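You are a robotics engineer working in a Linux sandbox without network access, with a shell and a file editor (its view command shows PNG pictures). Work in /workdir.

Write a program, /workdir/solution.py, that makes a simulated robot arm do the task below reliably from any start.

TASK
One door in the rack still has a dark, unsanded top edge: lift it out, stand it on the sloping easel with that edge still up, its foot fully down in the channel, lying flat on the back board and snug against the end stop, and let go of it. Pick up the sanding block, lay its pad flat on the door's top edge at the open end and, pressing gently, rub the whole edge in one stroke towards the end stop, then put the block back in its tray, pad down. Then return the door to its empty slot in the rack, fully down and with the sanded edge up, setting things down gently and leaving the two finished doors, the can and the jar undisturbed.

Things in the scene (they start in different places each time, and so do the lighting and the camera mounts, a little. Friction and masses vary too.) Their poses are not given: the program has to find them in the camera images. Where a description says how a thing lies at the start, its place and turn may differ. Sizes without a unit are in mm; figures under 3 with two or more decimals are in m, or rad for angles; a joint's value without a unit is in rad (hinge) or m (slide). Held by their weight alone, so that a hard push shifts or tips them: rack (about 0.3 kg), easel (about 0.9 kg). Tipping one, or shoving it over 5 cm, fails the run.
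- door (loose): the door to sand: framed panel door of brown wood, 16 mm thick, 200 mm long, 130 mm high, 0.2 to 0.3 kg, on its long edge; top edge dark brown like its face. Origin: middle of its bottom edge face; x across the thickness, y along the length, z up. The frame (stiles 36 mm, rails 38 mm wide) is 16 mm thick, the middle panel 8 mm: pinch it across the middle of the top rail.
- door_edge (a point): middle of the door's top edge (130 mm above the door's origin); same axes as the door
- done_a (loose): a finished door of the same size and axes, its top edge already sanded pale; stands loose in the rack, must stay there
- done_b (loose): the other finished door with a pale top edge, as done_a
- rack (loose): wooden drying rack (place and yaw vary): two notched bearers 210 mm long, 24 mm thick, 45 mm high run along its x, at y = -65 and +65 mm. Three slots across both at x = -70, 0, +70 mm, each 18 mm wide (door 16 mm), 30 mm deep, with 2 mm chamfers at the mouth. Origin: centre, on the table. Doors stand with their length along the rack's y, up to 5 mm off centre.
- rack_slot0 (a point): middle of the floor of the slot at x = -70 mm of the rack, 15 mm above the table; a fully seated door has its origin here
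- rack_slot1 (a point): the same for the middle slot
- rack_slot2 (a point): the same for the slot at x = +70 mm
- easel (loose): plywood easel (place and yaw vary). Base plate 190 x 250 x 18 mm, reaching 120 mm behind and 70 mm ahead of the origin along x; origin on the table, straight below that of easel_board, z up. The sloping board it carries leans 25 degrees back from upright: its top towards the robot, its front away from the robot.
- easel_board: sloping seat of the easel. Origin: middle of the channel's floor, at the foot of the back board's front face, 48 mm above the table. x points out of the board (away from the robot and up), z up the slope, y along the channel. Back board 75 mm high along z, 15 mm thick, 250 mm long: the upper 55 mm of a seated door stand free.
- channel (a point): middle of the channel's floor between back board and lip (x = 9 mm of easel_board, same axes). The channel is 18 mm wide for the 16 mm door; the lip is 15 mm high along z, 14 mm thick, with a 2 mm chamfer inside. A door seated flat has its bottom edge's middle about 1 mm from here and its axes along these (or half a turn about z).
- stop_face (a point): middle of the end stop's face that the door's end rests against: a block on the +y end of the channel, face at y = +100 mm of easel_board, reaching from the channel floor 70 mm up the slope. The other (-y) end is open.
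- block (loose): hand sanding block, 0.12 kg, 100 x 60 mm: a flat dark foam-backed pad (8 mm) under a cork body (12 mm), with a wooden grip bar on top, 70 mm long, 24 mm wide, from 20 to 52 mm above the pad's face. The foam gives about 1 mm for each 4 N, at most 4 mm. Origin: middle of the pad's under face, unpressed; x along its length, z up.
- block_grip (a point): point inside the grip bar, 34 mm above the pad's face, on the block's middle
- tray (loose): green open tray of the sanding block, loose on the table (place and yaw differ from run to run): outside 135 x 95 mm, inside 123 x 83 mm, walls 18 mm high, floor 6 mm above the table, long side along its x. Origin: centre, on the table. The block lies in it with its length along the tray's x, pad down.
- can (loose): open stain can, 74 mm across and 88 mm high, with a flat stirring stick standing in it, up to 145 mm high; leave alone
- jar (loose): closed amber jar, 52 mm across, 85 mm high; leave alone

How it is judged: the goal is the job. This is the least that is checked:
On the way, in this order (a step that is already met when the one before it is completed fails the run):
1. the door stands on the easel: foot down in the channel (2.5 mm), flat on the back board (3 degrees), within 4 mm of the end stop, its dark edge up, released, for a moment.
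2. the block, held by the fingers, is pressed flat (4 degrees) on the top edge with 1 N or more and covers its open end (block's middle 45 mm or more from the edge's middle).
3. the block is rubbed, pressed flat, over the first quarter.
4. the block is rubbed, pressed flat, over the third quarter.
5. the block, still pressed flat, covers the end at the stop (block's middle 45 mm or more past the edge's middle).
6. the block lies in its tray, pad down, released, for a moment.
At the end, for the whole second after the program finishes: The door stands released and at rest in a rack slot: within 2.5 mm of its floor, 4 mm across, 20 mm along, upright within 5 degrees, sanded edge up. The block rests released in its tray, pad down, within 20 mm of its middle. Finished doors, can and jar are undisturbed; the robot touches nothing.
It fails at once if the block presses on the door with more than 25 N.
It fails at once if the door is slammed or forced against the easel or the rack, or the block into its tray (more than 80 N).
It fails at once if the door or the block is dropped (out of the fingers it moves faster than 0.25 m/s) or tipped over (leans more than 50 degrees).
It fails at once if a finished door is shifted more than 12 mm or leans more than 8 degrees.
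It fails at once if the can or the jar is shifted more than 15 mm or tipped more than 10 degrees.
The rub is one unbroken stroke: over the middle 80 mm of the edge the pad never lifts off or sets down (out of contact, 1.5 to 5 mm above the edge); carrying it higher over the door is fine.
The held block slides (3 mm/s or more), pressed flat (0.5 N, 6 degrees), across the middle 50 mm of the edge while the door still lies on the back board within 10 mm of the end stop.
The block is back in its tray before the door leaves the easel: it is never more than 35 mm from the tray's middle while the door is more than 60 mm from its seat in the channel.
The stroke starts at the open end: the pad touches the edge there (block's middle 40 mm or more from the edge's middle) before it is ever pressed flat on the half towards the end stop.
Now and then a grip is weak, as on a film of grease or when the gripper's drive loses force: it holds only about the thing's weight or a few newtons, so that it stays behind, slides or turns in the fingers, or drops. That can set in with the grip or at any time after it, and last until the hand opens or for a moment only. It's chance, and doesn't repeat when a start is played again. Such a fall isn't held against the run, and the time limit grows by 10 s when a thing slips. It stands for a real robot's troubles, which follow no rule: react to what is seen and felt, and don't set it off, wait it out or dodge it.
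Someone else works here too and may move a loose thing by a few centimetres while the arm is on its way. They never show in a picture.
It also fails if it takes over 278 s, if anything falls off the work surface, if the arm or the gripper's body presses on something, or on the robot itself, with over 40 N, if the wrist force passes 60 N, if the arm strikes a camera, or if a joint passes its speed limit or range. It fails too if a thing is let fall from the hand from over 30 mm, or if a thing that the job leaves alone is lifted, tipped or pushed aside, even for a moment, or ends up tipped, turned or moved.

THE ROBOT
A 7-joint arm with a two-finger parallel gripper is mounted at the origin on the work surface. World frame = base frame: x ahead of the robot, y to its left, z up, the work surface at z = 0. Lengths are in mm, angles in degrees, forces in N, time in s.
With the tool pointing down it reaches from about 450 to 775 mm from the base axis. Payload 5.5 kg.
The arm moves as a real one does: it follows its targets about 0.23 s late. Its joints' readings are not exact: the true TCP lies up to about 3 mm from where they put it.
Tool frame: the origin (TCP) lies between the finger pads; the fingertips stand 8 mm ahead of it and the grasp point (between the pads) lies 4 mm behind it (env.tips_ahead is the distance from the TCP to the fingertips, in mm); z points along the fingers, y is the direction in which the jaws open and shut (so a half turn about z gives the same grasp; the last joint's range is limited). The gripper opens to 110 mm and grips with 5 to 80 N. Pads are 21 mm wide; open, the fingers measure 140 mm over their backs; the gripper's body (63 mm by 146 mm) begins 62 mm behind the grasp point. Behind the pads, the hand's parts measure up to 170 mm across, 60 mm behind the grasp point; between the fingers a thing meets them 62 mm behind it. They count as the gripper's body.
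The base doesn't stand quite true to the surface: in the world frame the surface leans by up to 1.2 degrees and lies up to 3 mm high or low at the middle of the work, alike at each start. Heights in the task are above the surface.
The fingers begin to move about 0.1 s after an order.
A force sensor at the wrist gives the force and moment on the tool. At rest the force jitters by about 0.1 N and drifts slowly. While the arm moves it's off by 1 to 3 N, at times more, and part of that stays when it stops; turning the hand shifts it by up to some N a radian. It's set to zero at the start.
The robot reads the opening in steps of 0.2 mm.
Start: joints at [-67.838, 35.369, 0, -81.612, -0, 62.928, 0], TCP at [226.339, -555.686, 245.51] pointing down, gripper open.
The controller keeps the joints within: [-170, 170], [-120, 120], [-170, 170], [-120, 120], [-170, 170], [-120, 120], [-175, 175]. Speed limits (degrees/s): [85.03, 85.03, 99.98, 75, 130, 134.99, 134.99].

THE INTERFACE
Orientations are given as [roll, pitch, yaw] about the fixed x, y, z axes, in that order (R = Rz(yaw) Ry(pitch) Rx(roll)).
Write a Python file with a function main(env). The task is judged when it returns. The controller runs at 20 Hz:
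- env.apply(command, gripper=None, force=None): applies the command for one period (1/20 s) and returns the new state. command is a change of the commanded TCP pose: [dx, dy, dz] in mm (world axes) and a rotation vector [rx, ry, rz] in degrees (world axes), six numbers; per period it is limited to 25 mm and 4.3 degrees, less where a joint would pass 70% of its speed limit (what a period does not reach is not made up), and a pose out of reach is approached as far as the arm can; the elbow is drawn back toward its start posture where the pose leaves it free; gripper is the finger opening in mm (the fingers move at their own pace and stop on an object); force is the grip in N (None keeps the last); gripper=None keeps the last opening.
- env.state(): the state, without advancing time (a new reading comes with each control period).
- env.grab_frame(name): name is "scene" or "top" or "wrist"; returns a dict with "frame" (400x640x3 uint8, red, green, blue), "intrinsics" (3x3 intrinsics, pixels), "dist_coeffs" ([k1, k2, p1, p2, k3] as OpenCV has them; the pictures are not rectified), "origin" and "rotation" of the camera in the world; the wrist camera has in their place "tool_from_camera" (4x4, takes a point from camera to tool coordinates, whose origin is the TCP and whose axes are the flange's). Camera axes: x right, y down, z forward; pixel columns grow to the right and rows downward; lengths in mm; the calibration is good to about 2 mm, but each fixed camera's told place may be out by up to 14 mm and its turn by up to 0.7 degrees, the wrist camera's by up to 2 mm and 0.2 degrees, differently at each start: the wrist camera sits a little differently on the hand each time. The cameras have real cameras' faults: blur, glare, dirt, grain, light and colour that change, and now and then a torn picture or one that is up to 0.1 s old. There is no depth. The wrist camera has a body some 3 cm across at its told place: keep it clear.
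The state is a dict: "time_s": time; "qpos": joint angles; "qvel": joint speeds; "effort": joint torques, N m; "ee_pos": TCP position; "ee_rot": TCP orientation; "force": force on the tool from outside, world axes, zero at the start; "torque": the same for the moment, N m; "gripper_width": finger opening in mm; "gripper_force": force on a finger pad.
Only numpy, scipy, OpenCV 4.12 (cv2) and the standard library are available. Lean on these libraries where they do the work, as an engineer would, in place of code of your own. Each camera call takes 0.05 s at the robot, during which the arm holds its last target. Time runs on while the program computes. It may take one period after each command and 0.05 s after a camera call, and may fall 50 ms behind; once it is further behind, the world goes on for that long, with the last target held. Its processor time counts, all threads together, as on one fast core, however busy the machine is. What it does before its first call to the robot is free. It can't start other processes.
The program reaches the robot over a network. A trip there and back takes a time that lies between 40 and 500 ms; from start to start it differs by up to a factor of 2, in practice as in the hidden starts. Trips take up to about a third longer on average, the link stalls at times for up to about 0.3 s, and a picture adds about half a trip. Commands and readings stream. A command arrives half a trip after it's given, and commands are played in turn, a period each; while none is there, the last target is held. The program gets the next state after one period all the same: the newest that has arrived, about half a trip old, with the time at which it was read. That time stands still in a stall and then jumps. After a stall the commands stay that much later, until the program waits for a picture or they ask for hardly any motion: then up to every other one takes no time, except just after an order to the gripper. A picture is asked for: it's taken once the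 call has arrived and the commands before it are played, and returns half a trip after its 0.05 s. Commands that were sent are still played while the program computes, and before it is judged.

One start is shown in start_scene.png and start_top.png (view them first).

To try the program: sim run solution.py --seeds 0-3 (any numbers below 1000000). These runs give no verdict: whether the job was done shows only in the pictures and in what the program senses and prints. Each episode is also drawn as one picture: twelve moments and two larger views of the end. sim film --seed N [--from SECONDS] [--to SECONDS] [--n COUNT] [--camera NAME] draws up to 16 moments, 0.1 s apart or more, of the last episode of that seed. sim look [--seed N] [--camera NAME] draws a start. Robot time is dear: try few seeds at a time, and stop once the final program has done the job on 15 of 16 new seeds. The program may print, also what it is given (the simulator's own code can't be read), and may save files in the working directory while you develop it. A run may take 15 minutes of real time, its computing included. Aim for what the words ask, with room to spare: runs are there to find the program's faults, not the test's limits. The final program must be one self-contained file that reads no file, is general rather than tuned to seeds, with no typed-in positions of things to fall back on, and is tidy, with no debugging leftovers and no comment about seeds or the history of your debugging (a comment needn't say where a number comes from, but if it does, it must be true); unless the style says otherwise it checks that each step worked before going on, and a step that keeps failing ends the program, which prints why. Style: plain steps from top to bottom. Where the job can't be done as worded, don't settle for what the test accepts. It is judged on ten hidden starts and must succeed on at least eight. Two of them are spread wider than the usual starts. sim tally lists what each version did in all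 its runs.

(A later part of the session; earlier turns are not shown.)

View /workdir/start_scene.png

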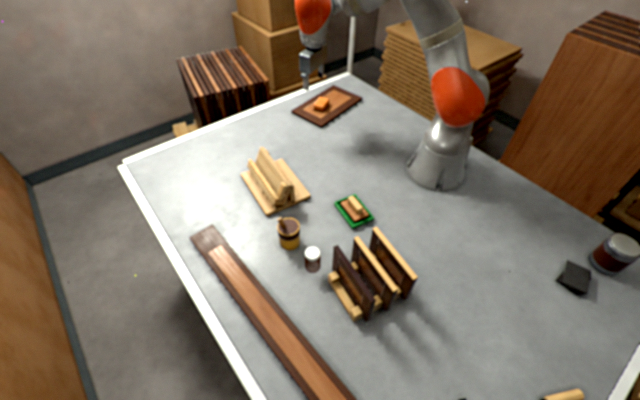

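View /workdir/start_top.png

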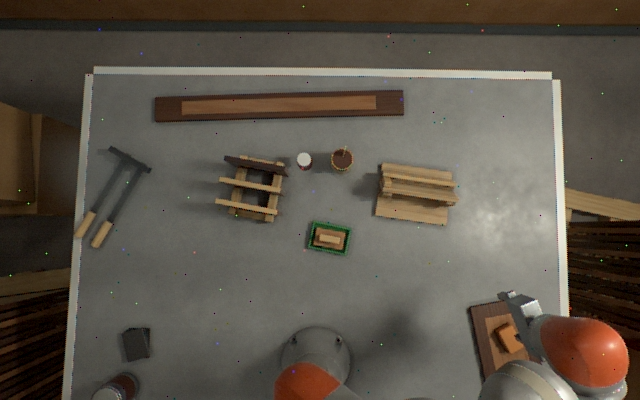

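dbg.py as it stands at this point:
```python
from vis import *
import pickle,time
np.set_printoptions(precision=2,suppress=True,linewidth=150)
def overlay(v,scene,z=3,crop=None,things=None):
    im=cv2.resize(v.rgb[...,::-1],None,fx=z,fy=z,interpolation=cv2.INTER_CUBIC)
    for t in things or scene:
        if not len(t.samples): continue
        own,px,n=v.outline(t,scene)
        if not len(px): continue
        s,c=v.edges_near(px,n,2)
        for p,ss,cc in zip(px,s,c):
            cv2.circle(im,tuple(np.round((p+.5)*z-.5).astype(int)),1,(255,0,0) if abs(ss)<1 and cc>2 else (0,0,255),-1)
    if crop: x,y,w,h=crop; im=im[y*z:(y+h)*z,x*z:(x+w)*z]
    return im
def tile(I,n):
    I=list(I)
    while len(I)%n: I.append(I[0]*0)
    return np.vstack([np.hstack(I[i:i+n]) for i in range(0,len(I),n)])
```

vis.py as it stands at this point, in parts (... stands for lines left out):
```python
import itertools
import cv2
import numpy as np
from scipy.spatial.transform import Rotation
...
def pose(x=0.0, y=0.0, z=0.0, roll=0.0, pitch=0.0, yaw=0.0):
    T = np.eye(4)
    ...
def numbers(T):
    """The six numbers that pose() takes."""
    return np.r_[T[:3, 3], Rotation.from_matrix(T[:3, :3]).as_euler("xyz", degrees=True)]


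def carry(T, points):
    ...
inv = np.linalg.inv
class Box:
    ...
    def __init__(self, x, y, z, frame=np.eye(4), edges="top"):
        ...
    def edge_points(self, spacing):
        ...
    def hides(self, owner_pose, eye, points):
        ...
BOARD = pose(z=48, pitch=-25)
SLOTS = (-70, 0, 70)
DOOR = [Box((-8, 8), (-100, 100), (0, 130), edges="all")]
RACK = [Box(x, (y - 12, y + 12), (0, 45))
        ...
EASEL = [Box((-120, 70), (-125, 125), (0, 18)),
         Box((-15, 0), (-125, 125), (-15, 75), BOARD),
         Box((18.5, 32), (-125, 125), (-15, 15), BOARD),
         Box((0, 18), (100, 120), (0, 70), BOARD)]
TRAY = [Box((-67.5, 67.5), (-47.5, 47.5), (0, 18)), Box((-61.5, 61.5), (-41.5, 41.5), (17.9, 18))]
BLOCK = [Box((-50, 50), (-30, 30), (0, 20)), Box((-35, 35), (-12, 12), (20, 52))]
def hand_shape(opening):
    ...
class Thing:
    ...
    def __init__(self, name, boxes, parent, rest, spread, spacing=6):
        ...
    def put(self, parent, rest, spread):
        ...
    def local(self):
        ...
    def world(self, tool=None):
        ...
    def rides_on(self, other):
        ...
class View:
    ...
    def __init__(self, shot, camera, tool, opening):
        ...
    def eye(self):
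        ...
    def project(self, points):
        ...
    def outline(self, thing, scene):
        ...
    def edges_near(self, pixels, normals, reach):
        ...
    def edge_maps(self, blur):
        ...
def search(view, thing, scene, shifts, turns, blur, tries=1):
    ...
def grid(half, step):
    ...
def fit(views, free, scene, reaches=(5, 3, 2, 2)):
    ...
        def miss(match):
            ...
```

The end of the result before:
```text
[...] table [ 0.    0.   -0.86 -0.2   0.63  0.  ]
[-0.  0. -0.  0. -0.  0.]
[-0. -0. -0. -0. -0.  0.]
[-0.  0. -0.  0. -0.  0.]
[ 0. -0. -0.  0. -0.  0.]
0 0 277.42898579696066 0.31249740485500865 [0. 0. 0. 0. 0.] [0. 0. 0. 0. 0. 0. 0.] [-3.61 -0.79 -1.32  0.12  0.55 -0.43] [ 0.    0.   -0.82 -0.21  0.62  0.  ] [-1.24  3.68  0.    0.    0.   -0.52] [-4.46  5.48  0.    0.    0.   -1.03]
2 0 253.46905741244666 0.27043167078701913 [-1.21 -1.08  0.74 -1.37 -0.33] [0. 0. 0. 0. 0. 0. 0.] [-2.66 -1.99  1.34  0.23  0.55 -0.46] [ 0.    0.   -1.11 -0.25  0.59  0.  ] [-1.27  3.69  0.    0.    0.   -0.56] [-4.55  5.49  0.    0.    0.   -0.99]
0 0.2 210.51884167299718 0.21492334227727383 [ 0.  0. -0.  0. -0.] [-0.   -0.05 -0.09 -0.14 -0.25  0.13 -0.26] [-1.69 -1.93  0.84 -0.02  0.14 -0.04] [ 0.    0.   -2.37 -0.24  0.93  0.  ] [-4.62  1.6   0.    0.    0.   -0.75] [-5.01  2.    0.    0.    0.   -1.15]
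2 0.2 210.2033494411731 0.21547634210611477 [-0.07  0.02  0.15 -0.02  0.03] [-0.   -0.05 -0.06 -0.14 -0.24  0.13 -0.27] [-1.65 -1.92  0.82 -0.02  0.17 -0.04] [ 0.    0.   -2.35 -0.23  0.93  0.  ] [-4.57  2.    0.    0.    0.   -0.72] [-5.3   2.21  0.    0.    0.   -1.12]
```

```bash
cd /workdir; cat > t3.py <<'E'
from dbg import *
f=pickle.load(open('d/p0.pkl','rb'))['top']
cam=Thing('cam',[],'world',pose(*f['origin'],*f['rotation']),[0]*6)
out=[]
for fn in [f'pics/look_{i}.png' for i in range(1,9)]+['start_top.png']:
    f['frame']=cv2.imread(fn)[...,::-1]
    v=View(f,cam,pose(z=-500),100)
    F=[50,50,0,0,0,20]
    table=Thing('table',[],'world',pose(),[0,0,3,1,1,0])
    easel=Thing('easel',EASEL,table,pose(580),F);rack=Thing('rack',RACK,table,pose(580),F);tray=Thing('tray',TRAY,table,pose(580),F)
    doors=[Thing('door',DOOR,rack,pose(x,0,15),[.7,4,0,0,.3,.4]) for x in SLOTS]
    block=Thing('block',BLOCK,tray,pose(z=6),[8,8,0,0,0,8],4)
    g=grid(520,8);r=np.hypot(g[:,0]+580,g[:,1]);g=g[(r>400)&(r<800)&(g[:,0]>-260)]
    for t,turns in [(easel,np.arange(-42,43,6)),(rack,np.arange(-42,43,6)),(tray,np.arange(-90,90,10))]:
        sc=[k for k in [easel,rack,tray,block]+doors if k.rides_on(t)]
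        t0=time.time();r=search(v,t,sc,g,turns,1.2,8); t.offset=r[0][1]
        far=[x for x in r if np.hypot(*(x[1]-r[0][1])[:2])>40]
        print(t.name,r[0][0],r[0][1][[0,1,5]]+(580,0,0),far[0][0] if far else None,round(time.time()-t0,2))
    out.append(overlay(v,[easel,rack,tray,block]+doors,2,(140,100,330,200)))
cv2.imwrite('m.png',tile(out,3))
E
python3 t3.py
```

View /workdir/m.png

```text
easel 0.48564506 [ 644. -304.   -6.] 0.19813612 1.15
rack 0.34296423 [500. 272. -12.] 0.30595055 0.89
tray 0.394129 [548. -56. -40.] 0.29860386 1.45
easel 0.523435 [ 636. -256.   -6.] 0.14831272 0.54
rack 0.37215996 [516. 192.  12.] 0.35232502 0.87
tray 0.6560942 [572. -16.   0.] 0.37332 1.32
easel 0.45097876 [ 660. -232.    0.] 0.24320513 0.59
rack 0.3482828 [548. 336. -12.] 0.3327983 0.85
tray 0.5235841 [524.  32. -50.] 0.32672238 1.32
easel 0.48367766 [ 676. -232.    0.] 0.13633122 0.57
rack 0.48297554 [468. 296.   0.] 0.14430575 1.22
tray 0.5642681 [572.  32. -20.] 0.43629724 1.27
easel 0.39884478 [ 516. -328.  -12.] 0.16358048 0.58
rack 0.40981653 [540. 176. -12.] None 1.48
tray 0.54169405 [588. -88. -20.] 0.35275838 1.31
easel 0.54431754 [ 540. -392.    0.] 0.17131919 0.57
rack 0.41413942 [468. 336.  -6.] 0.35637772 1.78
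tray 0.5483055 [564. -64. -60.] 0.394454 1.66
easel 0.39844564 [ 516. -344.  -12.] 0.20409481 0.58
rack 0.37085602 [620. 216.  -6.] 0.23144495 1.1
tray 0.53521866 [ 644. -112.  -70.] 0.39636484 1.67
easel 0.48198873 [ 572. -208.    6.] 0.2827259 0.57
rack 0.37631643 [460. 224.  -6.] 0.34211075 0.84
tray 0.54967546 [476.  24. -80.] 0.3504731 1.35
easel 0.39264798 [ 628. -360.   -6.] 0.15478493 0.62
rack 0.36663792 [628. 176. -12.] 0.22481595 0.91
tray 0.58010536 [452. -64.  80.] None 1.57
```

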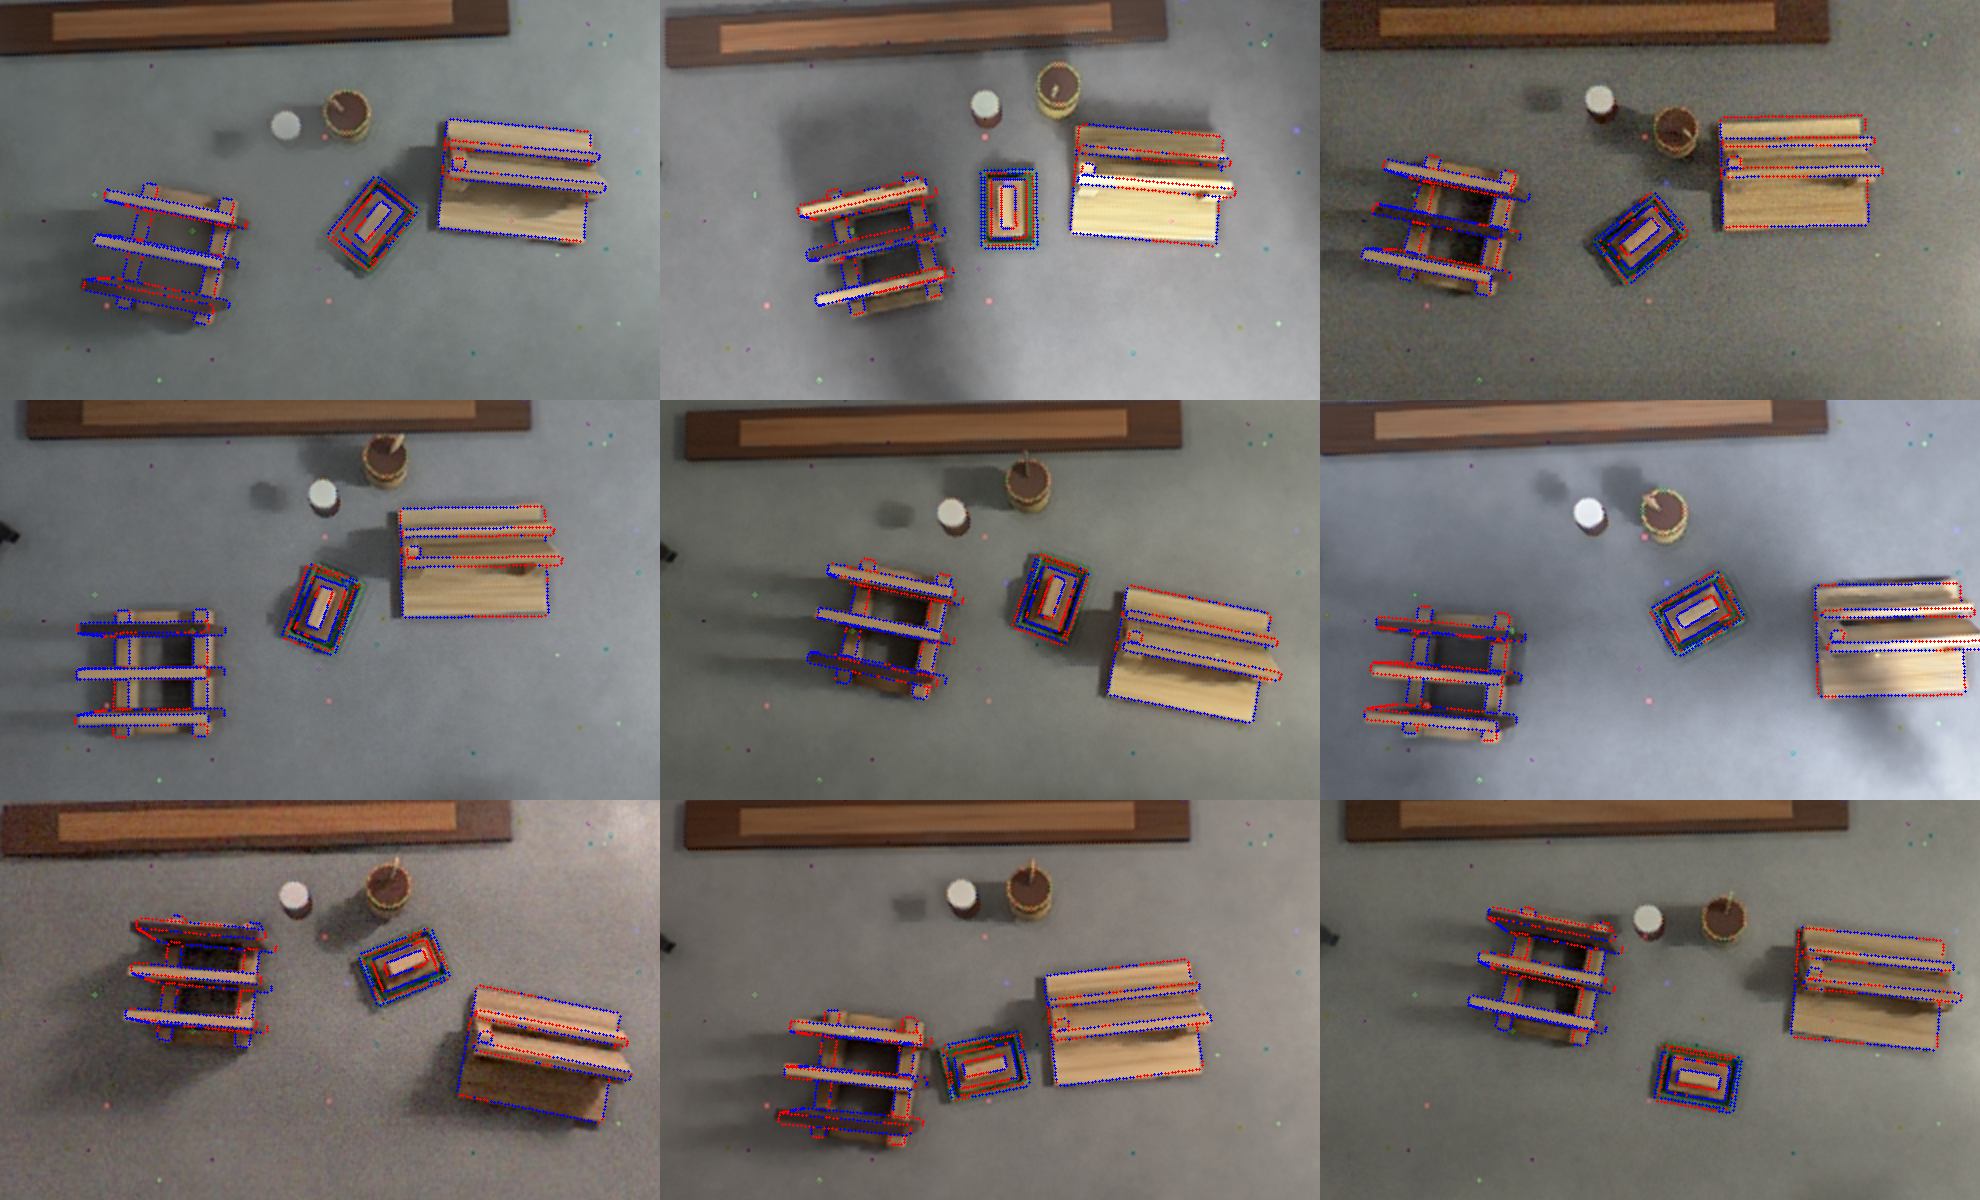

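```bash
cd /workdir; cat > solution.py <<'E'
"""Sand the dark top edge of one door on the easel and put door and block back.

Things are found by matching box models to the edges in the camera pictures: roughly in the
top camera, then exactly in the wrist camera before every grasp and every set-down.
Lengths are in mm, angles in degrees, forces in N; poses are 4x4 matrices.
"""
import itertools
from collections import deque

import cv2
import numpy as np
from numpy.linalg import inv, norm
from scipy.spatial.transform import Rotation

cv2.setNumThreads(1)

PERIOD = 0.05
TRIES = 4
GRIP_FORCE = 50
SAND_FORCE = 6
SAND_SPEED = 18
STROKE_END = 65     # how far the block's middle starts before, and ends past, the edge's middle
FOAM_STIFFNESS = 4
CLEAR_HEIGHT = 200  # above everything on the table, the door on the easel included


class Failure(Exception):
    """A step that cannot be completed."""


# ---------------------------------------------------------------- poses

def pose(x=0.0, y=0.0, z=0.0, roll=0.0, pitch=0.0, yaw=0.0):
    T = np.eye(4)
    if roll or pitch or yaw:
        T[:3, :3] = Rotation.from_euler("xyz", [roll, pitch, yaw], degrees=True).as_matrix()
    T[:3, 3] = x, y, z
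    return T


def numbers(T):
    """The six numbers that pose() takes."""
    return np.r_[T[:3, 3], Rotation.from_matrix(T[:3, :3]).as_euler("xyz", degrees=True)]


def transform(T, points):
    return points @ T[:3, :3].T + T[:3, 3]


def change(a, b):
    """Shift and rotation vector, in world axes, that take pose a to pose b."""
    turn = Rotation.from_matrix(b[:3, :3] @ a[:3, :3].T).as_rotvec(degrees=True)
    return np.r_[b[:3, 3] - a[:3, 3], turn]


def near(a, b, shift, turn):
    d = change(a, b)
    return norm(d[:3]) < shift and norm(d[3:]) < turn


def heading(T):
    """Direction of the tool's x axis, 0 to 360; the last joint is mid-range around 180."""
    return np.degrees(np.arctan2(T[1, 0], T[0, 0])) % 360


def at_height(T, z):
    return pose(z=z - T[2, 3]) @ T


def grid(half_x, half_y, step):
    ticks = [np.arange(-half, half + step / 2, step) for half in (half_x, half_y)]
    return np.array(list(itertools.product(*ticks)), float)


# ---------------------------------------------------------------- shapes

class Box:
    """A box given by its x, y and z ranges; `edges` ("top", "all", None) are looked for in pictures."""

    def __init__(self, x, y, z, frame=np.eye(4), edges="top"):
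        limits = np.array([x, y, z], float)
        self.frame = frame @ pose(*limits.mean(1))
        self.half = np.ptp(limits, axis=1) / 2
        self.corners = transform(frame, np.array(list(itertools.product(*limits))))
        self.edges = edges

    def edge_points(self):
        """Rows of a point on an edge and that edge's direction."""
        rows = [np.zeros((0, 6))]
        for axis, signs in itertools.product(range(3), itertools.product((-1, 1), repeat=2)):
            if self.edges == "all" or (self.edges == "top" and axis != 2 and signs[1] == 1):
                others = [a for a in range(3) if a != axis]
                count = max(6, int(self.half[axis] / 2.5))
                p = np.zeros((count, 3))
                p[:, axis] = np.linspace(-1, 1, count + 2)[1:-1] * self.half[axis]
                p[:, others] = self.half[others] * signs
                rows.append(np.c_[transform(self.frame, p), np.tile(self.frame[:3, axis], (count, 1))])
        return np.vstack(rows)

    def hides(self, owner_pose, eye, points):
        """Which of the points lie behind the box, seen from the eye."""
        to_box = inv(owner_pose @ self.frame)
        start = transform(to_box, eye)
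        ray = transform(to_box, points) - start + 1e-9
        half = self.half - 0.04
        a, b = (-half - start) / ray, (half - start) / ray
        enter, leave = np.minimum(a, b).max(1), np.maximum(a, b).min(1)
        return (enter < leave) & (enter < 1) & (leave > 0)


BOARD = pose(z=48, pitch=-25)
DOOR = [Box((-8, 8), (-100, 100), (0, 130), edges="all")]
RACK = [Box(x, (y - 12, y + 12), (0, 45))
        for y in (-65, 65) for x in ((-105, -80), (-60, -10), (10, 60), (80, 105))]
EASEL = [Box((-120, 70), (-125, 125), (0, 18)),                      # base plate
         Box((-15, 0), (-125, 125), (-15, 75), BOARD),               # back board
         Box((18.5, 32), (-125, 125), (-15, 15), BOARD),             # lip
         Box((0, 17), (100, 122), (0, 70), BOARD, edges=None),       # end stop
         Box((-60, -35), (-120, -100), (18, 90), edges=None),        # struts
         Box((-60, -35), (100, 120), (18, 90), edges=None)]
TRAY = [Box((-67.5, 67.5), (-47.5, 47.5), (0, 6), edges=None),
        Box((-67.5, 67.5), (-47.5, 47.5), (17.99, 18)),              # outside of the rim
        Box((-61.5, 61.5), (-41.5, 41.5), (17.99, 18))]              # inside of the rim
BLOCK = [Box((-49, 49), (-29, 29), (0, 20)), Box((-35, 35), (-12, 12), (20, 52))]

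SLOTS = [pose(x=x, z=15) for x in (-70, 0, 70)]    # a seated door, in the rack's frame
SEAT = BOARD @ pose(x=8)                           # a seated door, in the easel's frame
TRAY_FLOOR = pose(z=6)
DOOR_GRASP = pose(z=104, roll=180, yaw=90)         # the tool, in the held thing's frame
BLOCK_GRASP = pose(z=32, roll=180)
PINCH = pose(roll=90)                              # in the tool's frame, z along the jaws' travel

# How far x, y, z, roll, pitch and yaw may stray from where a thing is put
FIXED = (0, 0, 0, 0, 0, 0)
ON_TABLE = (500, 500, 0, 0, 0, 90)
IN_SLOT = (0.5, 10, 0, 0, 0.2, 0.3)
IN_CHANNEL = (0.5, 10, 0.5, 0.2, 0.5, 0.2)
IN_TRAY = (10, 10, 0, 0, 0, 10)
IN_FINGERS = (5, 3, 0.3, 0, 0.2, 1)


class Thing:
    """A rigid shape at `rest @ pose(offset)` in its parent: another thing, "tool" or "world"."""

    def __init__(self, name, boxes, parent, rest, spread):
        self.name, self.boxes = name, boxes
        self.samples = np.vstack([np.zeros((0, 6))] + [box.edge_points() for box in boxes])
        self.put(parent, rest, spread)

    def put(self, parent, rest, spread):
        self.parent, self.rest, self.spread, self.offset = parent, rest, spread, np.zeros(6)

    def world(self, tool=np.eye(4)):
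        """Pose in the world; for what the hand carries and no tool pose given, in the tool's frame."""
        local = self.rest @ pose(*self.offset)
        if isinstance(self.parent, Thing):
            return self.parent.world(tool) @ local
        return tool @ local if self.parent == "tool" else local

    def rides_on(self, other):
        return self is other or (isinstance(self.parent, Thing) and self.parent.rides_on(other))


class Joints:
    """The errors of the joint readings, and the tool pose corrected for them."""

    LINKS = ((360, 2, 1), (0, 1, 1), (420, 2, 1), (0, 1, -1), (400, 2, 1), (0, 1, 1), (0, 2, 1))
    WRIST_TO_TCP = 275.5
    spread = (0,) + (0.15,) * 6

    def __init__(self):
        self.offset = np.zeros(7)

    def kinematics(self, angles):
        T = np.eye(4)
        for angle, (length, axis, sign) in zip(np.radians(angles), self.LINKS):
            link = pose(z=length)
            link[:3, :3] = cv2.Rodrigues(np.eye(3)[axis] * sign * angle)[0]
            T = T @ link
        return T @ pose(z=self.WRIST_TO_TCP)

    def tool(self, state):
        q = np.array(state["qpos"])
        return pose(*state["ee_pos"], *state["ee_rot"]) @ inv(self.kinematics(q)) @ self.kinematics(q + self.offset)


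# ---------------------------------------------------------------- pictures

class View:
    """One picture, with the camera that took it and the arm's state at the time."""

    PALM_ROW = 304    # the gripper's body fills the wrist picture from here down

    def __init__(self, shot, camera, joints, state):
        self.camera, self.joints, self.state = camera, joints, state
        self.K = np.array(shot["intrinsics"])
        self.update()
        rgb = cv2.undistort(shot["frame"], self.K, np.array(shot["dist_coeffs"]))
        median = cv2.medianBlur(rgb, 3)
        self.rgb = np.where(cv2.absdiff(rgb, median).max(2, keepdims=True) > 50, median, rgb)
        lab = cv2.cvtColor(self.rgb.astype(np.float32) / 255, cv2.COLOR_RGB2Lab)
        self.lab = cv2.GaussianBlur(lab * np.float32([1, 2, 2]), (0, 0), 0.7)
        self.open_pixels = np.zeros(rgb.shape[:2], np.uint8)
        self.open_pixels[5:-5, 5:-5] = 1
        if camera.parent == "tool":
            w = state["gripper_width"] / 2
            self.open_pixels[self.PALM_ROW:] = 0
            fingers = [Box((-12, 12), y, (-66, 9)) for y in ((w, w + 16), (-w - 16, -w))]
            self.blank(self.open_pixels, fingers, self.tool)
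        self.maps = None

    def update(self):
        self.tool = self.joints.tool(self.state)
        self.eye = self.camera.world(self.tool)

    def project(self, points):
        p = transform(inv(self.eye), points)
        return p[:, :2] / np.maximum(p[:, 2:], 1) * self.K[[0, 1], [0, 1]] + self.K[:2, 2]

    def blank(self, mask, boxes, owner_pose):
        for box in boxes:
            hull = cv2.convexHull(self.project(transform(owner_pose, box.corners)).round().astype(np.int32))
            cv2.fillConvexPoly(mask, hull, 0)
            cv2.polylines(mask, [hull], True, 0, 6)

    def outline(self, thing, scene, masked=True):
        """The thing's visible edge points: in its own frame, as pixels, and their normals."""
        T = thing.world(self.tool)
        points = transform(T, thing.samples[:, :3])
        pixels = self.project(points)
        along = self.project(points + thing.samples[:, 3:] @ T[:3, :3].T) - pixels
        length = norm(along, axis=1)
        seen = length > 0.3 * np.median(length)
        if masked:
            u, v = np.clip(pixels, 0, (639, 399)).astype(int).T
            seen &= self.open_pixels[v, u] > 0
        for other in scene:
            owner_pose = other.world(self.tool)
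            for box in other.boxes:
                seen[seen] = ~box.hides(owner_pose, self.eye[:3, 3], points[seen])
        return thing.samples[seen, :3], pixels[seen], along[seen, ::-1] * (1, -1) / length[seen, None]

    def edges_near(self, pixels, normals, reach):
        """Distance along each normal to the clearest edge within reach, and that edge's contrast."""
        steps = np.arange(-reach - 1, reach + 1.1, 0.5)
        profile = 0
        for side in (-1.5, 0, 1.5):
            at = (pixels + side * normals[:, ::-1] * (1, -1))[:, None] + steps[:, None] * normals[:, None]
            profile = profile + cv2.remap(self.lab, at.astype(np.float32), None, cv2.INTER_LINEAR) / 3
        slope = norm(profile[:, 2:] - profile[:, :-2], axis=2)
        left, mid, right, steps = slope[:, :-2], slope[:, 1:-1], slope[:, 2:], steps[2:-2]
        merit = np.sqrt(mid) * (mid >= left) * (mid > right) * np.exp(-(steps / reach) ** 2)
        best = np.arange(len(pixels)), merit.argmax(1)
        left, mid, right = left[best], mid[best], right[best]
        fraction = np.clip((right - left) / (2 * mid - left - right + 1e-6), -1, 1) / 4
        return steps[best[1]] + fraction, mid * (merit[best] > 0)

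    def edge_maps(self):
        """For each of 12 normal directions, how much each pixel looks like such an edge."""
        if self.maps is None:
            gx, gy = (cv2.Sobel(self.lab, cv2.CV_32F, d, 1 - d, scale=1 / 8) for d in (1, 0))
            xx, xy, yy = (cv2.transform(a * b, np.ones((1, 3))) for a, b in ((gx, gx), (gx, gy), (gy, gy)))
            energy = xx + yy + 1e-6
            cos, sin, strength = (xx - yy) / energy, 2 * xy / energy, energy / (energy + 16)
            self.maps = np.array([
                cv2.GaussianBlur(np.maximum(cos * np.cos(a) + sin * np.sin(a), 0) ** 2 * strength, (0, 0), 1.4)
                for a in np.linspace(0, 2 * np.pi, 12, endpoint=False, dtype=np.float32)])
        return self.maps


def search(view, thing, scene, shifts, turns):
    """Shift and turn the thing in its own x-y plane to where its edges match the picture best."""
    riders = [t for t in scene if t.rides_on(thing)]
    mask = view.open_pixels.copy()
    for other in scene:
        if other not in riders and other.parent.parent == "tool":
            view.blank(mask, other.boxes, other.world(view.tool))
    maps = view.edge_maps()
    start, to_camera = thing.offset, inv(view.eye)
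    moves = shifts @ (to_camera @ thing.world(view.tool) @ inv(pose(*start)))[:3, :2].T
    best_score, best = -1, start
    for turn in turns:
        thing.offset = start + (0, 0, 0, 0, 0, turn)
        parts = [view.outline(t, riders, masked=False) for t in riders]
        points = np.vstack([transform(to_camera @ t.world(view.tool), part[0]) for t, part in zip(riders, parts)])
        normals = np.vstack([part[2] for part in parts])
        keep = np.linspace(0, len(points) - 1, 200).astype(int)
        bins = np.round(np.arctan2(normals[keep, 1], normals[keep, 0]) * 12 / np.pi).astype(int) % 12
        x, y, z = np.float32(points[keep].T[:, None]) + np.float32(moves.T[..., None])
        u = np.clip(x / z * float(view.K[0, 0]) + float(view.K[0, 2] + 0.5), 0, 639).astype(np.int32)
        v = np.clip(y / z * float(view.K[1, 1]) + float(view.K[1, 2] + 0.5), 0, 399).astype(np.int32)
        score = (maps[bins, v, u] * mask[v, u]).mean(1)
        if score.max() > best_score:
            best_score, best = score.max(), thing.offset + np.r_[shifts[score.argmax()], 0, 0, 0, 0]
    thing.offset = best


def fit(sightings, free, scene, reaches=(5, 3, 2)):
    """Adjust the offsets of `free` until the edges of each (view, thing) lie on those in the picture.

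    Returns the share of the visible edge points that found their edge.
    """
    views = {view for view, _ in sightings}
    unknowns = [(t, i) for t in free for i, spread in enumerate(t.spread) if spread]
    prior = np.array([float(t.spread[i]) for t, i in unknowns]) ** -2

    def misses():
        for view in views:
            view.update()
        return np.concatenate([(view.project(transform(thing.world(view.tool), own)) * normals).sum(1) - edge
                               for view, thing, own, normals, edge in matches])

    for reach in reaches:
        matches, contrast = [], np.zeros(0)
        for view, thing in sightings:
            own, pixels, normals = view.outline(thing, scene)
            if len(own):
                shift, found = view.edges_near(pixels, normals, reach)
                matches.append((view, thing, own, normals, (pixels * normals).sum(1) + shift))
                contrast = np.r_[contrast, found]
        if len(contrast) < 15:
            return 0.0
        r, columns = misses(), []
        for thing, i in unknowns:
            thing.offset[i] += 0.01
            columns.append((misses() - r) / 0.01)
            thing.offset[i] -= 0.01
        J, now = np.array(columns).T, np.array([t.offset[i] for t, i in unknowns])
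        step = np.zeros(len(now))
        for _ in range(6):
            w = contrast ** 2 / (contrast ** 2 + 25) / (1 + ((r + J @ step) / (0.3 * reach)) ** 2)
            step = -np.linalg.solve(J.T * w @ J + np.diag(prior), J.T * w @ r + prior * now)
        for (thing, i), d in zip(unknowns, step):
            thing.offset[i] += d
        r = misses()
    return np.mean((np.abs(r) < 1) & (contrast > 2))


# ---------------------------------------------------------------- the arm

class Arm:
    """Moves and force readings that allow for the link's delay."""

    def __init__(self, env):
        self.env, self.joints = env, Joints()
        self.readings = deque([env.state()], maxlen=12)
        self.aim = self.tool()    # the pose last commanded
        self.trip = 0.5           # the link's round trip, measured with the first pictures

    @property
    def state(self):
        return self.readings[-1]

    @property
    def time(self):
        return self.state["time_s"]

    def tool(self):
        return self.joints.tool(self.state)

    def force(self, count=3):
        return np.mean([s["force"] for s in list(self.readings)[-count:]], axis=0)

    def note(self, state):
        if state["time_s"] > self.time:
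            self.readings.append(state)

    def step(self, goal, **gripper):
        self.note(self.env.apply(change(self.aim, goal).tolist(), **gripper))
        self.aim = goal

    def picture(self, name):
        shot = self.env.grab_frame(name)
        self.note(self.env.state())
        return shot

    def wait_until_steady(self, key, tolerance, least):
        start = self.time
        while self.time < start + 4:
            self.step(self.aim)
            recent = [s[key] for s in list(self.readings)[-4:]]
            if self.time > start + least and np.ptp(recent, axis=0).max() < tolerance:
                return

    def settle(self):
        self.wait_until_steady("qpos", 0.03, self.trip + 0.25)

    def grip(self, opening):
        self.step(self.aim, gripper=opening, force=GRIP_FORCE)
        self.wait_until_steady("gripper_width", 0.5, self.trip + 0.45)

    def path(self, goal, speed):
        """Poses of a smooth straight move; the heading never crosses 0, where the last joint ends."""
        start = self.aim
        swing = heading(goal) - heading(start)
        rest = change(pose(yaw=swing) @ start, goal)[3:]
        wrist = pose(z=-Joints.WRIST_TO_TCP)
        length = max(norm(change(start, goal)[:3]), norm(change(start @ wrist, goal @ wrist)[:3]))
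        seconds = max(length / speed, abs(swing) / 52, norm(rest) / 20, np.sqrt(length / 250), 0.15)
        t = np.linspace(0, 1, int(seconds / PERIOD) + 2)[1:]
        for s in 3 * t ** 2 - 2 * t ** 3:
            T = pose(*(start[:3, 3] * (1 - s) + goal[:3, 3] * s))
            T[:3, :3] = (Rotation.from_rotvec(s * rest, degrees=True).as_matrix()
                         @ (pose(yaw=s * swing) @ start)[:3, :3])
            yield T

    def glide(self, goal, speed=150):
        for T in self.path(goal, speed):
            self.step(T)

    def move(self, goal, speed=150):
        """Go to the goal through free space and come to rest there."""
        for _ in range(3):
            self.glide(goal, speed)
            self.settle()
            self.aim = self.tool()
            if near(self.aim, goal, 2, 0.5):
                return
        raise Failure(f"the arm cannot reach {numbers(goal).round()}")

    def feel(self, goal, speed, limit, zero=None):
        """Creep towards the goal; at a resisting force over `limit`, stop where it was felt and return True."""
        zero = self.force(4) if zero is None else zero
        way = goal[:3, 3] - self.aim[:3, 3]
        count = int(norm(way) / speed / PERIOD) + 1
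        steps = [pose(*(way * (k / count - 1))) @ goal for k in range(1, count + 1)]
        for T in steps + [goal] * int((self.trip + 0.4) / PERIOD):
            self.step(T)
            if (zero - self.force(2)) @ way > limit * norm(way):
                ahead = (self.aim[:3, 3] - self.tool()[:3, 3]) @ way / (way @ way)
                self.step(pose(*(-way * ahead)) @ self.aim)
                self.settle()
                return True
        return False


# ---------------------------------------------------------------- the workplace

class Workplace:
    """The arm, and where everything is believed to be."""

    def __init__(self, env):
        self.arm = Arm(env)
        self.table = Thing("table", [], "world", pose(), (0, 0, 10, 1, 1, 0))
        self.hold = Thing("hold", [], "tool", PINCH, IN_FINGERS)
        self.easel = Thing("easel", EASEL, self.table, pose(), ON_TABLE)
        self.rack = Thing("rack", RACK, self.table, pose(), ON_TABLE)
        self.tray = Thing("tray", TRAY, self.table, pose(), ON_TABLE)
        self.block = Thing("block", BLOCK, self.tray, TRAY_FLOOR, IN_TRAY)
        self.doors = [Thing("door", DOOR, self.rack, slot, IN_SLOT) for slot in SLOTS]
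        self.scene = [self.easel, self.rack, self.tray, self.block] + self.doors
        self.camera = self.door = self.slot = None

    def riders(self, thing):
        return [t for t in self.scene if t.rides_on(thing)]

    def wrist_view(self):
        shot = self.arm.picture("wrist")
        if self.camera is None:
            self.camera = Thing("camera", [], "tool", np.array(shot["tool_from_camera"]), (1.5,) * 3 + (0.15,) * 3)
        return View(shot, self.camera, self.arm.joints, self.arm.state)

    def match(self, view, thing, shifts, turns):
        """Find the thing near where it was; if it does not show, leave it as it was and return False."""
        riders = self.riders(thing)
        free = {thing, *riders}
        before = {t: t.offset.copy() for t in free}
        search(view, thing, self.scene, shifts, turns)
        share = fit([(view, t) for t in riders], free, self.scene)
        if share < 0.6:
            for t in free:
                t.offset = before[t]
        return share >= 0.6

    def see_held(self, view):
        """Measure how the held thing sits in the fingers."""
        return (self.arm.state["gripper_width"] > 10
                and self.match(view, self.hold, grid(30, 24, 2), range(-12, 13, 3)))

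    def slipped(self):
        x, down, _, _, _, turn = self.hold.offset
        return np.hypot(x, down) > 3.5 or abs(turn) > 3

    def look(self, base, thing=None, within=60):
        """From where the arm is, find the held thing, the base (rack, easel, tray) and a thing on it."""
        for _ in range(TRIES):
            view = self.wrist_view()
            missing = None
            if self.riders(self.hold) and not self.see_held(view):
                missing = "held " + self.riders(self.hold)[0].name
            elif not self.match(view, base, grid(within, within, 3), range(-15, 16, 3)):
                missing = base.name
            elif thing is self.block and not self.match(view, thing, grid(20, 20, 2), range(-18, 19, 3)):
                missing = thing.name
            elif thing in self.doors and not self.match(view, thing, grid(0, 50, 1), [0]):
                missing = thing.name
            if missing is None:
                return view
        raise Failure(f"the {missing} is not to be seen where it should be")

    def hover(self, goal, base, thing=None, speed=150):
        """Go to goal() and look, again and again until what is seen no longer changes the goal."""
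        for _ in range(TRIES):
            self.arm.move(goal(), speed)
            view = self.look(base, thing)
            if near(self.arm.aim, goal(), 6, 3):
                return view
        raise Failure(f"the {base.name} does not stay in place")

    def travel(self, goal, hanging=10):
        """Rise, then cross to above the goal, with `hanging` mm below the TCP clear of everything."""
        height = max(CLEAR_HEIGHT + hanging, goal[2, 3])
        if self.arm.aim[2, 3] < height - 5:
            self.arm.glide(at_height(self.arm.aim, height))
        self.arm.glide(at_height(goal, height), 170)

    def easy_turn(self, place, grasp, bias=0):
        """No turn or a half turn of the grasp at this place, whichever suits the last joint."""
        middle = 180 + bias + np.degrees(np.arctan2(place[1, 3], place[0, 3]))
        return min((pose(), pose(yaw=180)), key=lambda turn: abs(heading(place @ turn @ grasp) - middle))

    def tray_turn(self, place):
        """The turn of the block's grasp that also keeps the wrist camera off the easel's side."""
        side = np.sign(self.tray.world()[1, 3] - self.easel.world()[1, 3])
        return self.easy_turn(place, BLOCK_GRASP, 30 * side)

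    def carrying(self, place):
        """The tool pose that brings the held thing to this pose."""
        return place @ inv(self.riders(self.hold)[0].world())

    def door_is_seated(self):
        x, y, z, roll, pitch, _ = self.door.offset
        return abs(x) < 2.5 and abs(y) < 2.5 and abs(z) < 2.5 and max(abs(roll), abs(pitch)) < 2.5


# ---------------------------------------------------------------- the steps

def find_roughly(w):
    """Find easel, rack and tray in the top camera, and time the link."""
    times = []
    for _ in range(3):
        shot = w.arm.picture("top")
        times.append(w.arm.time)
    w.arm.trip = (np.diff(times).min() - PERIOD) / 1.5
    camera = Thing("top camera", [], "world", pose(*shot["origin"], *shot["rotation"]), FIXED)
    view = View(shot, camera, w.arm.joints, w.arm.state)

    spots = grid(840, 840, 8)
    spots = spots[(norm(spots, axis=1) > 400) & (norm(spots, axis=1) < 840) & (spots[:, 0] > 280)]
    for thing in (w.easel, w.rack):
        thing.put(w.table, pose(*spots.mean(0)), ON_TABLE)
        search(view, thing, w.riders(thing), spots - spots.mean(0), range(-42, 43, 6))
        spots = spots[norm(spots - thing.world()[:2, 3], axis=1) > 210]

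    green = cv2.GaussianBlur(np.maximum(np.median(view.lab[..., 1]) - view.lab[..., 1] - 15, 0), (0, 0), 12)
    spots = grid(840, 840, 8)
    spots = spots[(norm(spots, axis=1) > 350) & (norm(spots, axis=1) < 840) & (spots[:, 0] > 280)]
    u, v = np.clip(view.project(np.c_[spots, np.full(len(spots), 18)]), 0, (639, 399)).astype(int).T
    w.tray.put(w.table, pose(*spots[green[v, u].argmax()]), ON_TABLE)
    search(view, w.tray, w.riders(w.tray), grid(48, 48, 4), range(-90, 90, 6))


def survey(w):
    """Look at easel and rack from several sides; calibrate camera, joints and table from those views."""
    down = pose(roll=180)
    stations = {w.easel: [BOARD @ pose(20, 0, 200) @ down @ pose(yaw=-90),
                          pose(-10, 0, 220, yaw=180) @ down,
                          pose(-20, 0, 220, yaw=270) @ down],
                w.rack: [pose(30, 0, 240, yaw=180) @ down,
                         pose(0, 0, 230, yaw=270) @ down]}
    sightings = []
    w.arm.step(w.arm.aim, gripper=100)
    for base, stands in stations.items():
        for _ in range(TRIES):
            views, places = [], []
            for stand in stands:
                w.arm.move(base.world() @ stand, 170)
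                views.append(w.look(base, within=60 if views else 99))
                places.append(base.world())
            if all(near(place, places[-1], 13, 3) for place in places):
                break
        else:
            raise Failure(f"the {base.name} does not stay in place")
        sightings += itertools.product(views, w.riders(base))
    free = [w.camera, w.arm.joints, w.table, w.easel, w.rack] + w.doors
    if fit(sightings, free, w.scene, (6, 4, 3, 2, 2)) < 0.7:
        raise Failure("the views of the easel and the rack do not agree")
    w.arm.aim = w.arm.tool()
    return views[-1]


def choose_door(w, view):
    """Pick out the door with the dark top edge."""
    lightness = []
    for door in w.doors:
        line = np.linspace((0, -85, 130), (0, 85, 130), 30)
        u, v = np.clip(view.project(transform(door.world(), line)), 0, (639, 399)).astype(int).T
        lightness.append(np.median(view.lab[v, u, 0][view.open_pixels[v, u] > 0]))
    darkest, second, _ = np.argsort(lightness)
    if not lightness[darkest] < 0.85 * lightness[second]:
        raise Failure("no door has a clearly darker top edge than the others")
    w.door, w.slot = w.doors[darkest], SLOTS[darkest]


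def pick_up(w, thing):
    """Grasp the door or the block, lift it a little and see that it came along."""
    arm, base, rest, spread = w.arm, thing.parent, thing.rest, thing.spread
    if thing is w.block:
        grasp, width, opening, above = BLOCK_GRASP, 24, 56, 70
        turn = w.tray_turn(thing.world())
    else:
        grasp, width, opening, above = DOOR_GRASP, 16, 44, 55
        turn = w.easy_turn(thing.world(), grasp)

    def over(height):
        return thing.world() @ pose(z=height) @ turn @ grasp

    arm.step(arm.aim, gripper=opening)
    if not near(arm.aim, over(above), 80, 30):
        w.travel(over(above))
    for _ in range(TRIES):
        w.hover(lambda: over(above), base, thing)
        arm.glide(over(above - 18))
        if arm.feel(over(0), 30, 10):
            continue
        arm.grip(0)
        if abs(arm.state["gripper_width"] - width) < 3:
            start, offset = arm.aim, thing.offset
            w.hold.put("tool", PINCH, IN_FINGERS)
            thing.put(w.hold, inv(grasp @ PINCH), FIXED)
            away_from_stop = base.world()[:3, 1] * (-3 if base is w.easel else 0)
            arm.glide(pose(*away_from_stop) @ start @ pose(z=-10), 25)
            arm.settle()
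            if any(w.see_held(w.wrist_view()) for _ in range(2)) and not w.slipped():
                return
            print(f"The {thing.name} slipped as it was lifted; gripping it again.")
            arm.feel(start, 6, 6)
            thing.put(base, rest, spread)
            thing.offset = offset
        arm.grip(opening)
    raise Failure(f"the {thing.name} could not be picked up")


def let_go(w, thing, base, rest, spread):
    """Open the fingers, back off and look at how the thing stands."""
    w.arm.grip(56 if thing is w.block else 44)
    thing.put(base, rest, spread)
    w.arm.move(w.arm.aim @ pose(z=-70 if thing is w.block else -55), 100)
    w.look(base, thing)


def lift_door_clear(w, base):
    """Raise the held door out of the rack or, leaning off the back board, out of the easel."""
    if base is w.easel:
        w.arm.glide(w.arm.aim @ pose(z=-12))
        w.arm.glide(pose(*(base.world() @ BOARD)[:3, :3] @ (6, -6, 15)) @ w.arm.aim)
        w.arm.glide(w.arm.aim @ pose(z=-55))
    else:
        w.arm.glide(w.arm.aim @ pose(z=-150), 120)


def seat_door(w, from_afar=True):
    """Lower the held door into the channel, slide it to the stop, lay it on the board and let go."""
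    arm = w.arm
    turn = w.easy_turn(w.easel.world() @ SEAT, DOOR_GRASP)

    def at(x, y, z):
        return w.carrying(w.easel.world() @ SEAT @ pose(x, y, z) @ turn)

    if from_afar:
        w.travel(at(8, -12, 105), hanging=80)
        w.hover(lambda: at(8, -12, 105), w.easel)
        for _ in range(TRIES):
            w.hover(lambda: at(7, -12, 28), w.easel, speed=60)
            arm.glide(at(1, -10, 21))
            arm.settle()
            if not arm.feel(at(1, -8, 5), 8, 5):
                break
            arm.glide(at(1, -12, 28))
        else:
            raise Failure("the door does not go into the channel")
    if not arm.feel(at(1, -8, -5), 3, 5):
        raise Failure("the door does not reach the channel's floor")
    depth = numbers(inv(w.easel.world() @ SEAT) @ w.door.world(arm.aim))[2]
    arm.glide(at(1, -5, depth + 1))
    arm.settle()
    arm.feel(at(1, 2, depth + 1), 3, 2)
    along = numbers(inv(w.easel.world() @ SEAT) @ w.door.world(arm.aim))[1]
    arm.glide(at(0, along, depth))
    arm.settle()
    let_go(w, w.door, w.easel, SEAT, IN_CHANNEL)


def make_sure_door_is_seated(w):
    for _ in range(TRIES):
        if w.door_is_seated():
            return
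        print("The door is not snug on the easel; seating it again.")
        pick_up(w, w.door)
        seat_door(w, from_afar=False)
    if not w.door_is_seated():
        raise Failure("the door cannot be seated on the easel")


def rub_edge(w):
    """One stroke from the open end to the stop. Returns False if it has to be tried again."""
    arm = w.arm
    along_edge = pose(z=130, yaw=90)
    turn = w.easy_turn(w.door.world() @ along_edge, BLOCK_GRASP)

    def at(y, z):
        return w.carrying(w.door.world() @ along_edge @ pose(y, 0, z) @ turn)

    arm.glide(arm.aim @ pose(z=-20))
    w.travel(at(0, 50), hanging=45)
    w.hover(lambda: at(0, 50), w.easel, w.door)
    if w.slipped() or not w.door_is_seated():
        return False

    arm.move(at(-STROKE_END, 6))
    zero, up = arm.force(4), w.door.world()[:3, 2]
    if not arm.feel(at(-STROKE_END, -6), 3, 3, zero):
        raise Failure("the pad does not meet the door's edge")
    height = numbers(inv(at(-STROKE_END, 0)) @ arm.aim)[2] * -1
    count = int(2 * STROKE_END / SAND_SPEED / PERIOD)
    stroke = np.r_[np.full(30, -STROKE_END), np.linspace(-STROKE_END, STROKE_END, count),
                   np.full(int((arm.trip + 0.4) / PERIOD), STROKE_END)]
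    pressed = []
    for y in stroke:
        pressed.append((arm.force() - zero) @ up)
        height += (pressed[-1] - SAND_FORCE) / FOAM_STIFFNESS * PERIOD / (2 * arm.trip + 0.8)
        arm.step(at(y, height))
    arm.move(arm.aim @ pose(z=-45))
    w.see_held(w.wrist_view())
    print(f"Rubbed with {min(pressed[30:]):.1f} to {max(pressed[30:]):.1f} N.")
    return min(pressed[30:]) > 1.5 and not w.slipped()


def return_block(w):
    """Set the held block down in the middle of its tray."""
    arm = w.arm
    turn = w.tray_turn(w.tray.world())

    def at(z, back=0):
        return w.carrying(w.tray.world() @ TRAY_FLOOR @ turn @ pose(back, 0, z))

    w.travel(at(165, 40), hanging=45)
    w.hover(lambda: at(165, 40), w.tray)
    arm.glide(at(150))
    w.hover(lambda: at(35), w.tray, speed=100)
    if arm.feel(at(6), 15, 6) or not arm.feel(at(-6), 4, 3):
        raise Failure("the block does not come down on the tray's floor")
    let_go(w, w.block, w.tray, TRAY_FLOOR, IN_TRAY)
    if norm(w.block.offset[:2]) > 15:
        raise Failure("the block is not in the middle of its tray")


def return_door(w):
    """Lower the held door into its slot and let go."""
    arm = w.arm
    turn = w.easy_turn(w.rack.world() @ w.slot, DOOR_GRASP)

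    def at(z):
        return w.carrying(w.rack.world() @ w.slot @ pose(z=z) @ turn)

    w.travel(at(160), hanging=80)
    w.hover(lambda: at(160), w.rack)
    for _ in range(TRIES):
        w.hover(lambda: at(42), w.rack, speed=80)
        arm.glide(at(35))
        arm.settle()
        if not arm.feel(at(5), 8, 5):
            break
        arm.glide(arm.aim @ pose(z=-20))
    else:
        raise Failure("the door does not go into its slot")
    if not arm.feel(at(-5), 3, 5):
        raise Failure("the door does not reach the slot's floor")
    let_go(w, w.door, w.rack, w.slot, IN_CHANNEL)
    x, y, z = w.door.offset[:3]
    if abs(x) > 3 or abs(y) > 15 or abs(z) > 2.5:
        raise Failure("the door does not stand properly in its slot")


def do_job(w):
    find_roughly(w)
    choose_door(w, survey(w))

    pick_up(w, w.door)
    lift_door_clear(w, w.rack)
    seat_door(w)

    for _ in range(TRIES):
        make_sure_door_is_seated(w)
        pick_up(w, w.block)
        rubbed = rub_edge(w)
        return_block(w)
        if rubbed:
            break
        print("The stroke has to be made again.")
    else:
        raise Failure("the edge could not be rubbed in one even stroke")

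    pick_up(w, w.door)
    lift_door_clear(w, w.easel)
    return_door(w)


def main(env):
    try:
        do_job(Workplace(env))
        print("Done: the edge is sanded, the block is in its tray and the door is in its slot.")
    except Failure as why:
        print(f"Stopped: {why}.")
E
cat > wrap.py <<'E'

import pickle as _pk, time as _tm, os as _os
_main=main
class _Env:
    def __init__(s,e): s.e=e; s.log=[]; s.shots=[]; s.calls=[]
    def state(s):
        st=s.e.state(); s.calls.append(('state',st)); return st
    def apply(s,c,**k):
        st=s.e.apply(c,**k); s.log.append((st,_W[0].arm.aim.copy() if _W else None,k)); s.calls.append(('apply',st)); return st
    def grab_frame(s,n):
        f=s.e.grab_frame(n); s.shots.append((n,f,s.e.state())); s.calls.append(('grab',f)); return f
_W=[];_L=[];_SN=[]
def _p(*a): _L.append(f'{_W[0].arm.time:6.1f} '+' '.join(str(x) for x in a))
def _wrap(n):
    f=globals()[n]
    def g(w,*a,**k):
        if not _W: _W.append(w)
        _p('>>',n); r=f(w,*a,**k)
        if n=='survey': _p('cam',w.camera.offset,'joints',w.arm.joints.offset,'table',w.table.offset,'trip',w.arm.trip,'easel',numbers(w.easel.world())[[0,1,5]],'rack',numbers(w.rack.world())[[0,1,5]],'tray',numbers(w.tray.world())[[0,1,5]])
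        return r
    globals()[n]=g
for _n in ['find_roughly','survey','pick_up','seat_door','rub_edge','return_block','return_door','let_go']: _wrap(_n)
_fit=fit;_sh=[0]
def fit(*a,**k):
    _sh[0]=_fit(*a,**k); return _sh[0]
_m=Workplace.match
def _match(s,view,thing,*a,**k):
    b=thing.offset.copy();t0=_tm.process_time();r=_m(s,view,thing,*a,**k)
    _p('  match',len(s.arm.env.shots)-1,thing.name,f'{_sh[0]:.2f}',(thing.offset-b)[[0,1,5]] if thing.parent is s.table else thing.offset,f'{_tm.process_time()-t0:.2f}s')
    _SN.append((len(s.arm.env.shots)-1,view.eye.copy(),[(t.name,t.world(view.tool)) for t in s.scene]))
    return r
Workplace.match=_match
_f=Arm.feel
def _feel(s,goal,*a,**k):
    t=s.time;r=_f(s,goal,*a,**k); _p('  feel from',round(t,1),a[:2],r,'left',round(float(norm(change(s.aim,goal)[:3])),2)); return r
Arm.feel=_feel
def main(env):
    np.set_printoptions(precision=2,suppress=True,linewidth=200)
    e=_Env(env)
    tag=_tm.strftime('%H%M%S')
    try: _main(e)
    finally:
        k=0
        while _os.path.exists(f'd/r{k}.pkl'): k+=1
        _pk.dump(dict(log=e.log,shots=e.shots,calls=e.calls,snaps=_SN),open(f'd/r{k}.pkl','wb'))
        open(f'd/r{k}.txt','w').write('\n'.join(_L)+'\n'); print('log',k)
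E
cat solution.py wrap.py > dev.py; time sim run dev.py --seeds 0; cat d/r0.txt
```

```text
seed 0: ran (134.32 s, 7.77 s of it while the program computed)
  peaks (forces smoothed over 0.04 s; joint_speed as a share of its limit): {'wrist_N': 22.18, 'joint_speed': 0.52}
  printed:
    The block slipped as it was lifted; gripping it again.
    The block slipped as it was lifted; gripping it again.
    The block slipped as it was lifted; gripping it again.
    The block slipped as it was lifted; gripping it again.
    Stopped: the block could not be picked up.
    log 0
seed 0 drawn, picture: /workdir/pics/film_3_0.png
1 run
   0.0 >> find_roughly
   1.0 >> survey
  10.5   match 3 easel 0.98 [-1.53 -1.62 -1.16] 2.60s
  17.6   match 4 easel 0.87 [-0.21 -1.2   0.09] 0.21s
  23.8   match 5 easel 0.86 [ 2.1  -1.1  -0.02] 0.95s
  32.1   match 6 rack 0.98 [-14.73  -0.76   0.53] 1.13s
  38.7   match 7 rack 0.94 [ 1.92 -1.45 -0.08] 0.62s
  38.7 cam [-1.5  -1.95  0.38 -0.03  0.11  0.01] joints [ 0.    0.07  0.   -0.03 -0.29  0.05 -0.04] table [ 0.    0.    5.62 -0.25  0.84  0.  ] trip 0.2166666666666666 easel [ 637.02 -307.72   -6.93] rack [489.55 269.01 -11.3 ] tray [543.95 -56.   -36.  ]
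  38.7 >> pick_up
  45.4   match 8 rack 0.99 [-0.46 -0.12 -0.09] 0.51s
  45.4   match 8 door 1.00 [0.09 4.36 0.   0.   0.03 0.02] 0.03s
  47.8   feel from 45.9 (30, 10) False left 0.0
  50.1   match 9 hold 1.00 [ 0.16 -1.25  0.14  0.    0.02  0.24] 0.94s
  51.6 >> seat_door
  60.1   match 10 hold 1.00 [-0.09 -0.04  0.06  0.    0.05  0.04] 0.18s
  60.1   match 10 easel 0.97 [-0.31 -0.19  0.08] 0.30s
  66.3   match 11 hold 0.82 [ 1.54 -0.1   0.13  0.    0.04  0.07] 0.16s
  66.3   match 11 easel 0.96 [ 0.14  0.11 -0.06] 0.26s
  72.8   feel from 70.1 (8, 5) False left 0.0
  76.0   feel from 72.8 (3, 5) True left 4.83
  80.2   feel from 76.9 (3, 2) True left 0.53
  80.9 >> let_go
  84.3   match 12 easel 0.97 [0.85 0.37 0.15] 0.24s
  84.3   match 12 door 1.00 [ 0.   -0.54 -0.14  0.01  0.02 -0.09] 0.04s
  84.3 >> pick_up
  91.4   match 13 tray 0.80 [-7.8  -2.75 -3.37] 0.29s
  91.4   match 13 block 0.63 [3.9  1.26 0.   0.   0.   3.3 ] 0.10s
  94.3   feel from 91.9 (30, 10) False left 0.0
  96.8   match 14 hold 0.60 [0. 0. 0. 0. 0. 0.] 0.14s
  97.3   match 15 hold 0.53 [0. 0. 0. 0. 0. 0.] 0.14s
  99.6   feel from 97.3 (6, 6) False left 0.0
 102.3   match 16 tray 0.80 [ 0.02 -0.05 -0.01] 0.29s
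 102.3   match 16 block 0.65 [3.38 0.8  0.   0.   0.   3.17] 0.10s
 105.0   feel from 102.7 (30, 10) False left 0.0
 107.3   match 17 hold 0.53 [0. 0. 0. 0. 0. 0.] 0.20s
 107.8   match 18 hold 0.53 [0. 0. 0. 0. 0. 0.] 0.16s
 110.2   feel from 107.8 (6, 6) False left 0.0
 112.8   match 19 tray 0.84 [ 0.01  0.07 -0.12] 0.37s
 112.8   match 19 block 0.73 [4.17 0.54 0.   0.   0.   2.81] 0.14s
 115.7   feel from 113.3 (30, 10) False left 0.0
 118.1   match 20 hold 0.55 [0. 0. 0. 0. 0. 0.] 0.19s
 118.6   match 21 hold 0.60 [0. 0. 0. 0. 0. 0.] 0.12s
 121.3   feel from 118.6 (6, 6) True left 0.66
 124.0   match 22 tray 0.80 [0.01 0.   0.08] 0.36s
 124.0   match 22 block 0.65 [ 4.07 -0.14  0.    0.    0.    2.8 ] 0.13s
 126.9   feel from 124.6 (30, 10) False left 0.0
 129.2   match 23 hold 0.57 [0. 0. 0. 0. 0. 0.] 0.18s
 129.7   match 24 hold 0.51 [0. 0. 0. 0. 0. 0.] 0.16s
 132.0   feel from 129.7 (6, 6) False left 0.0

real	3m13.801s
user	0m0.043s
sys	0m0.024s
```

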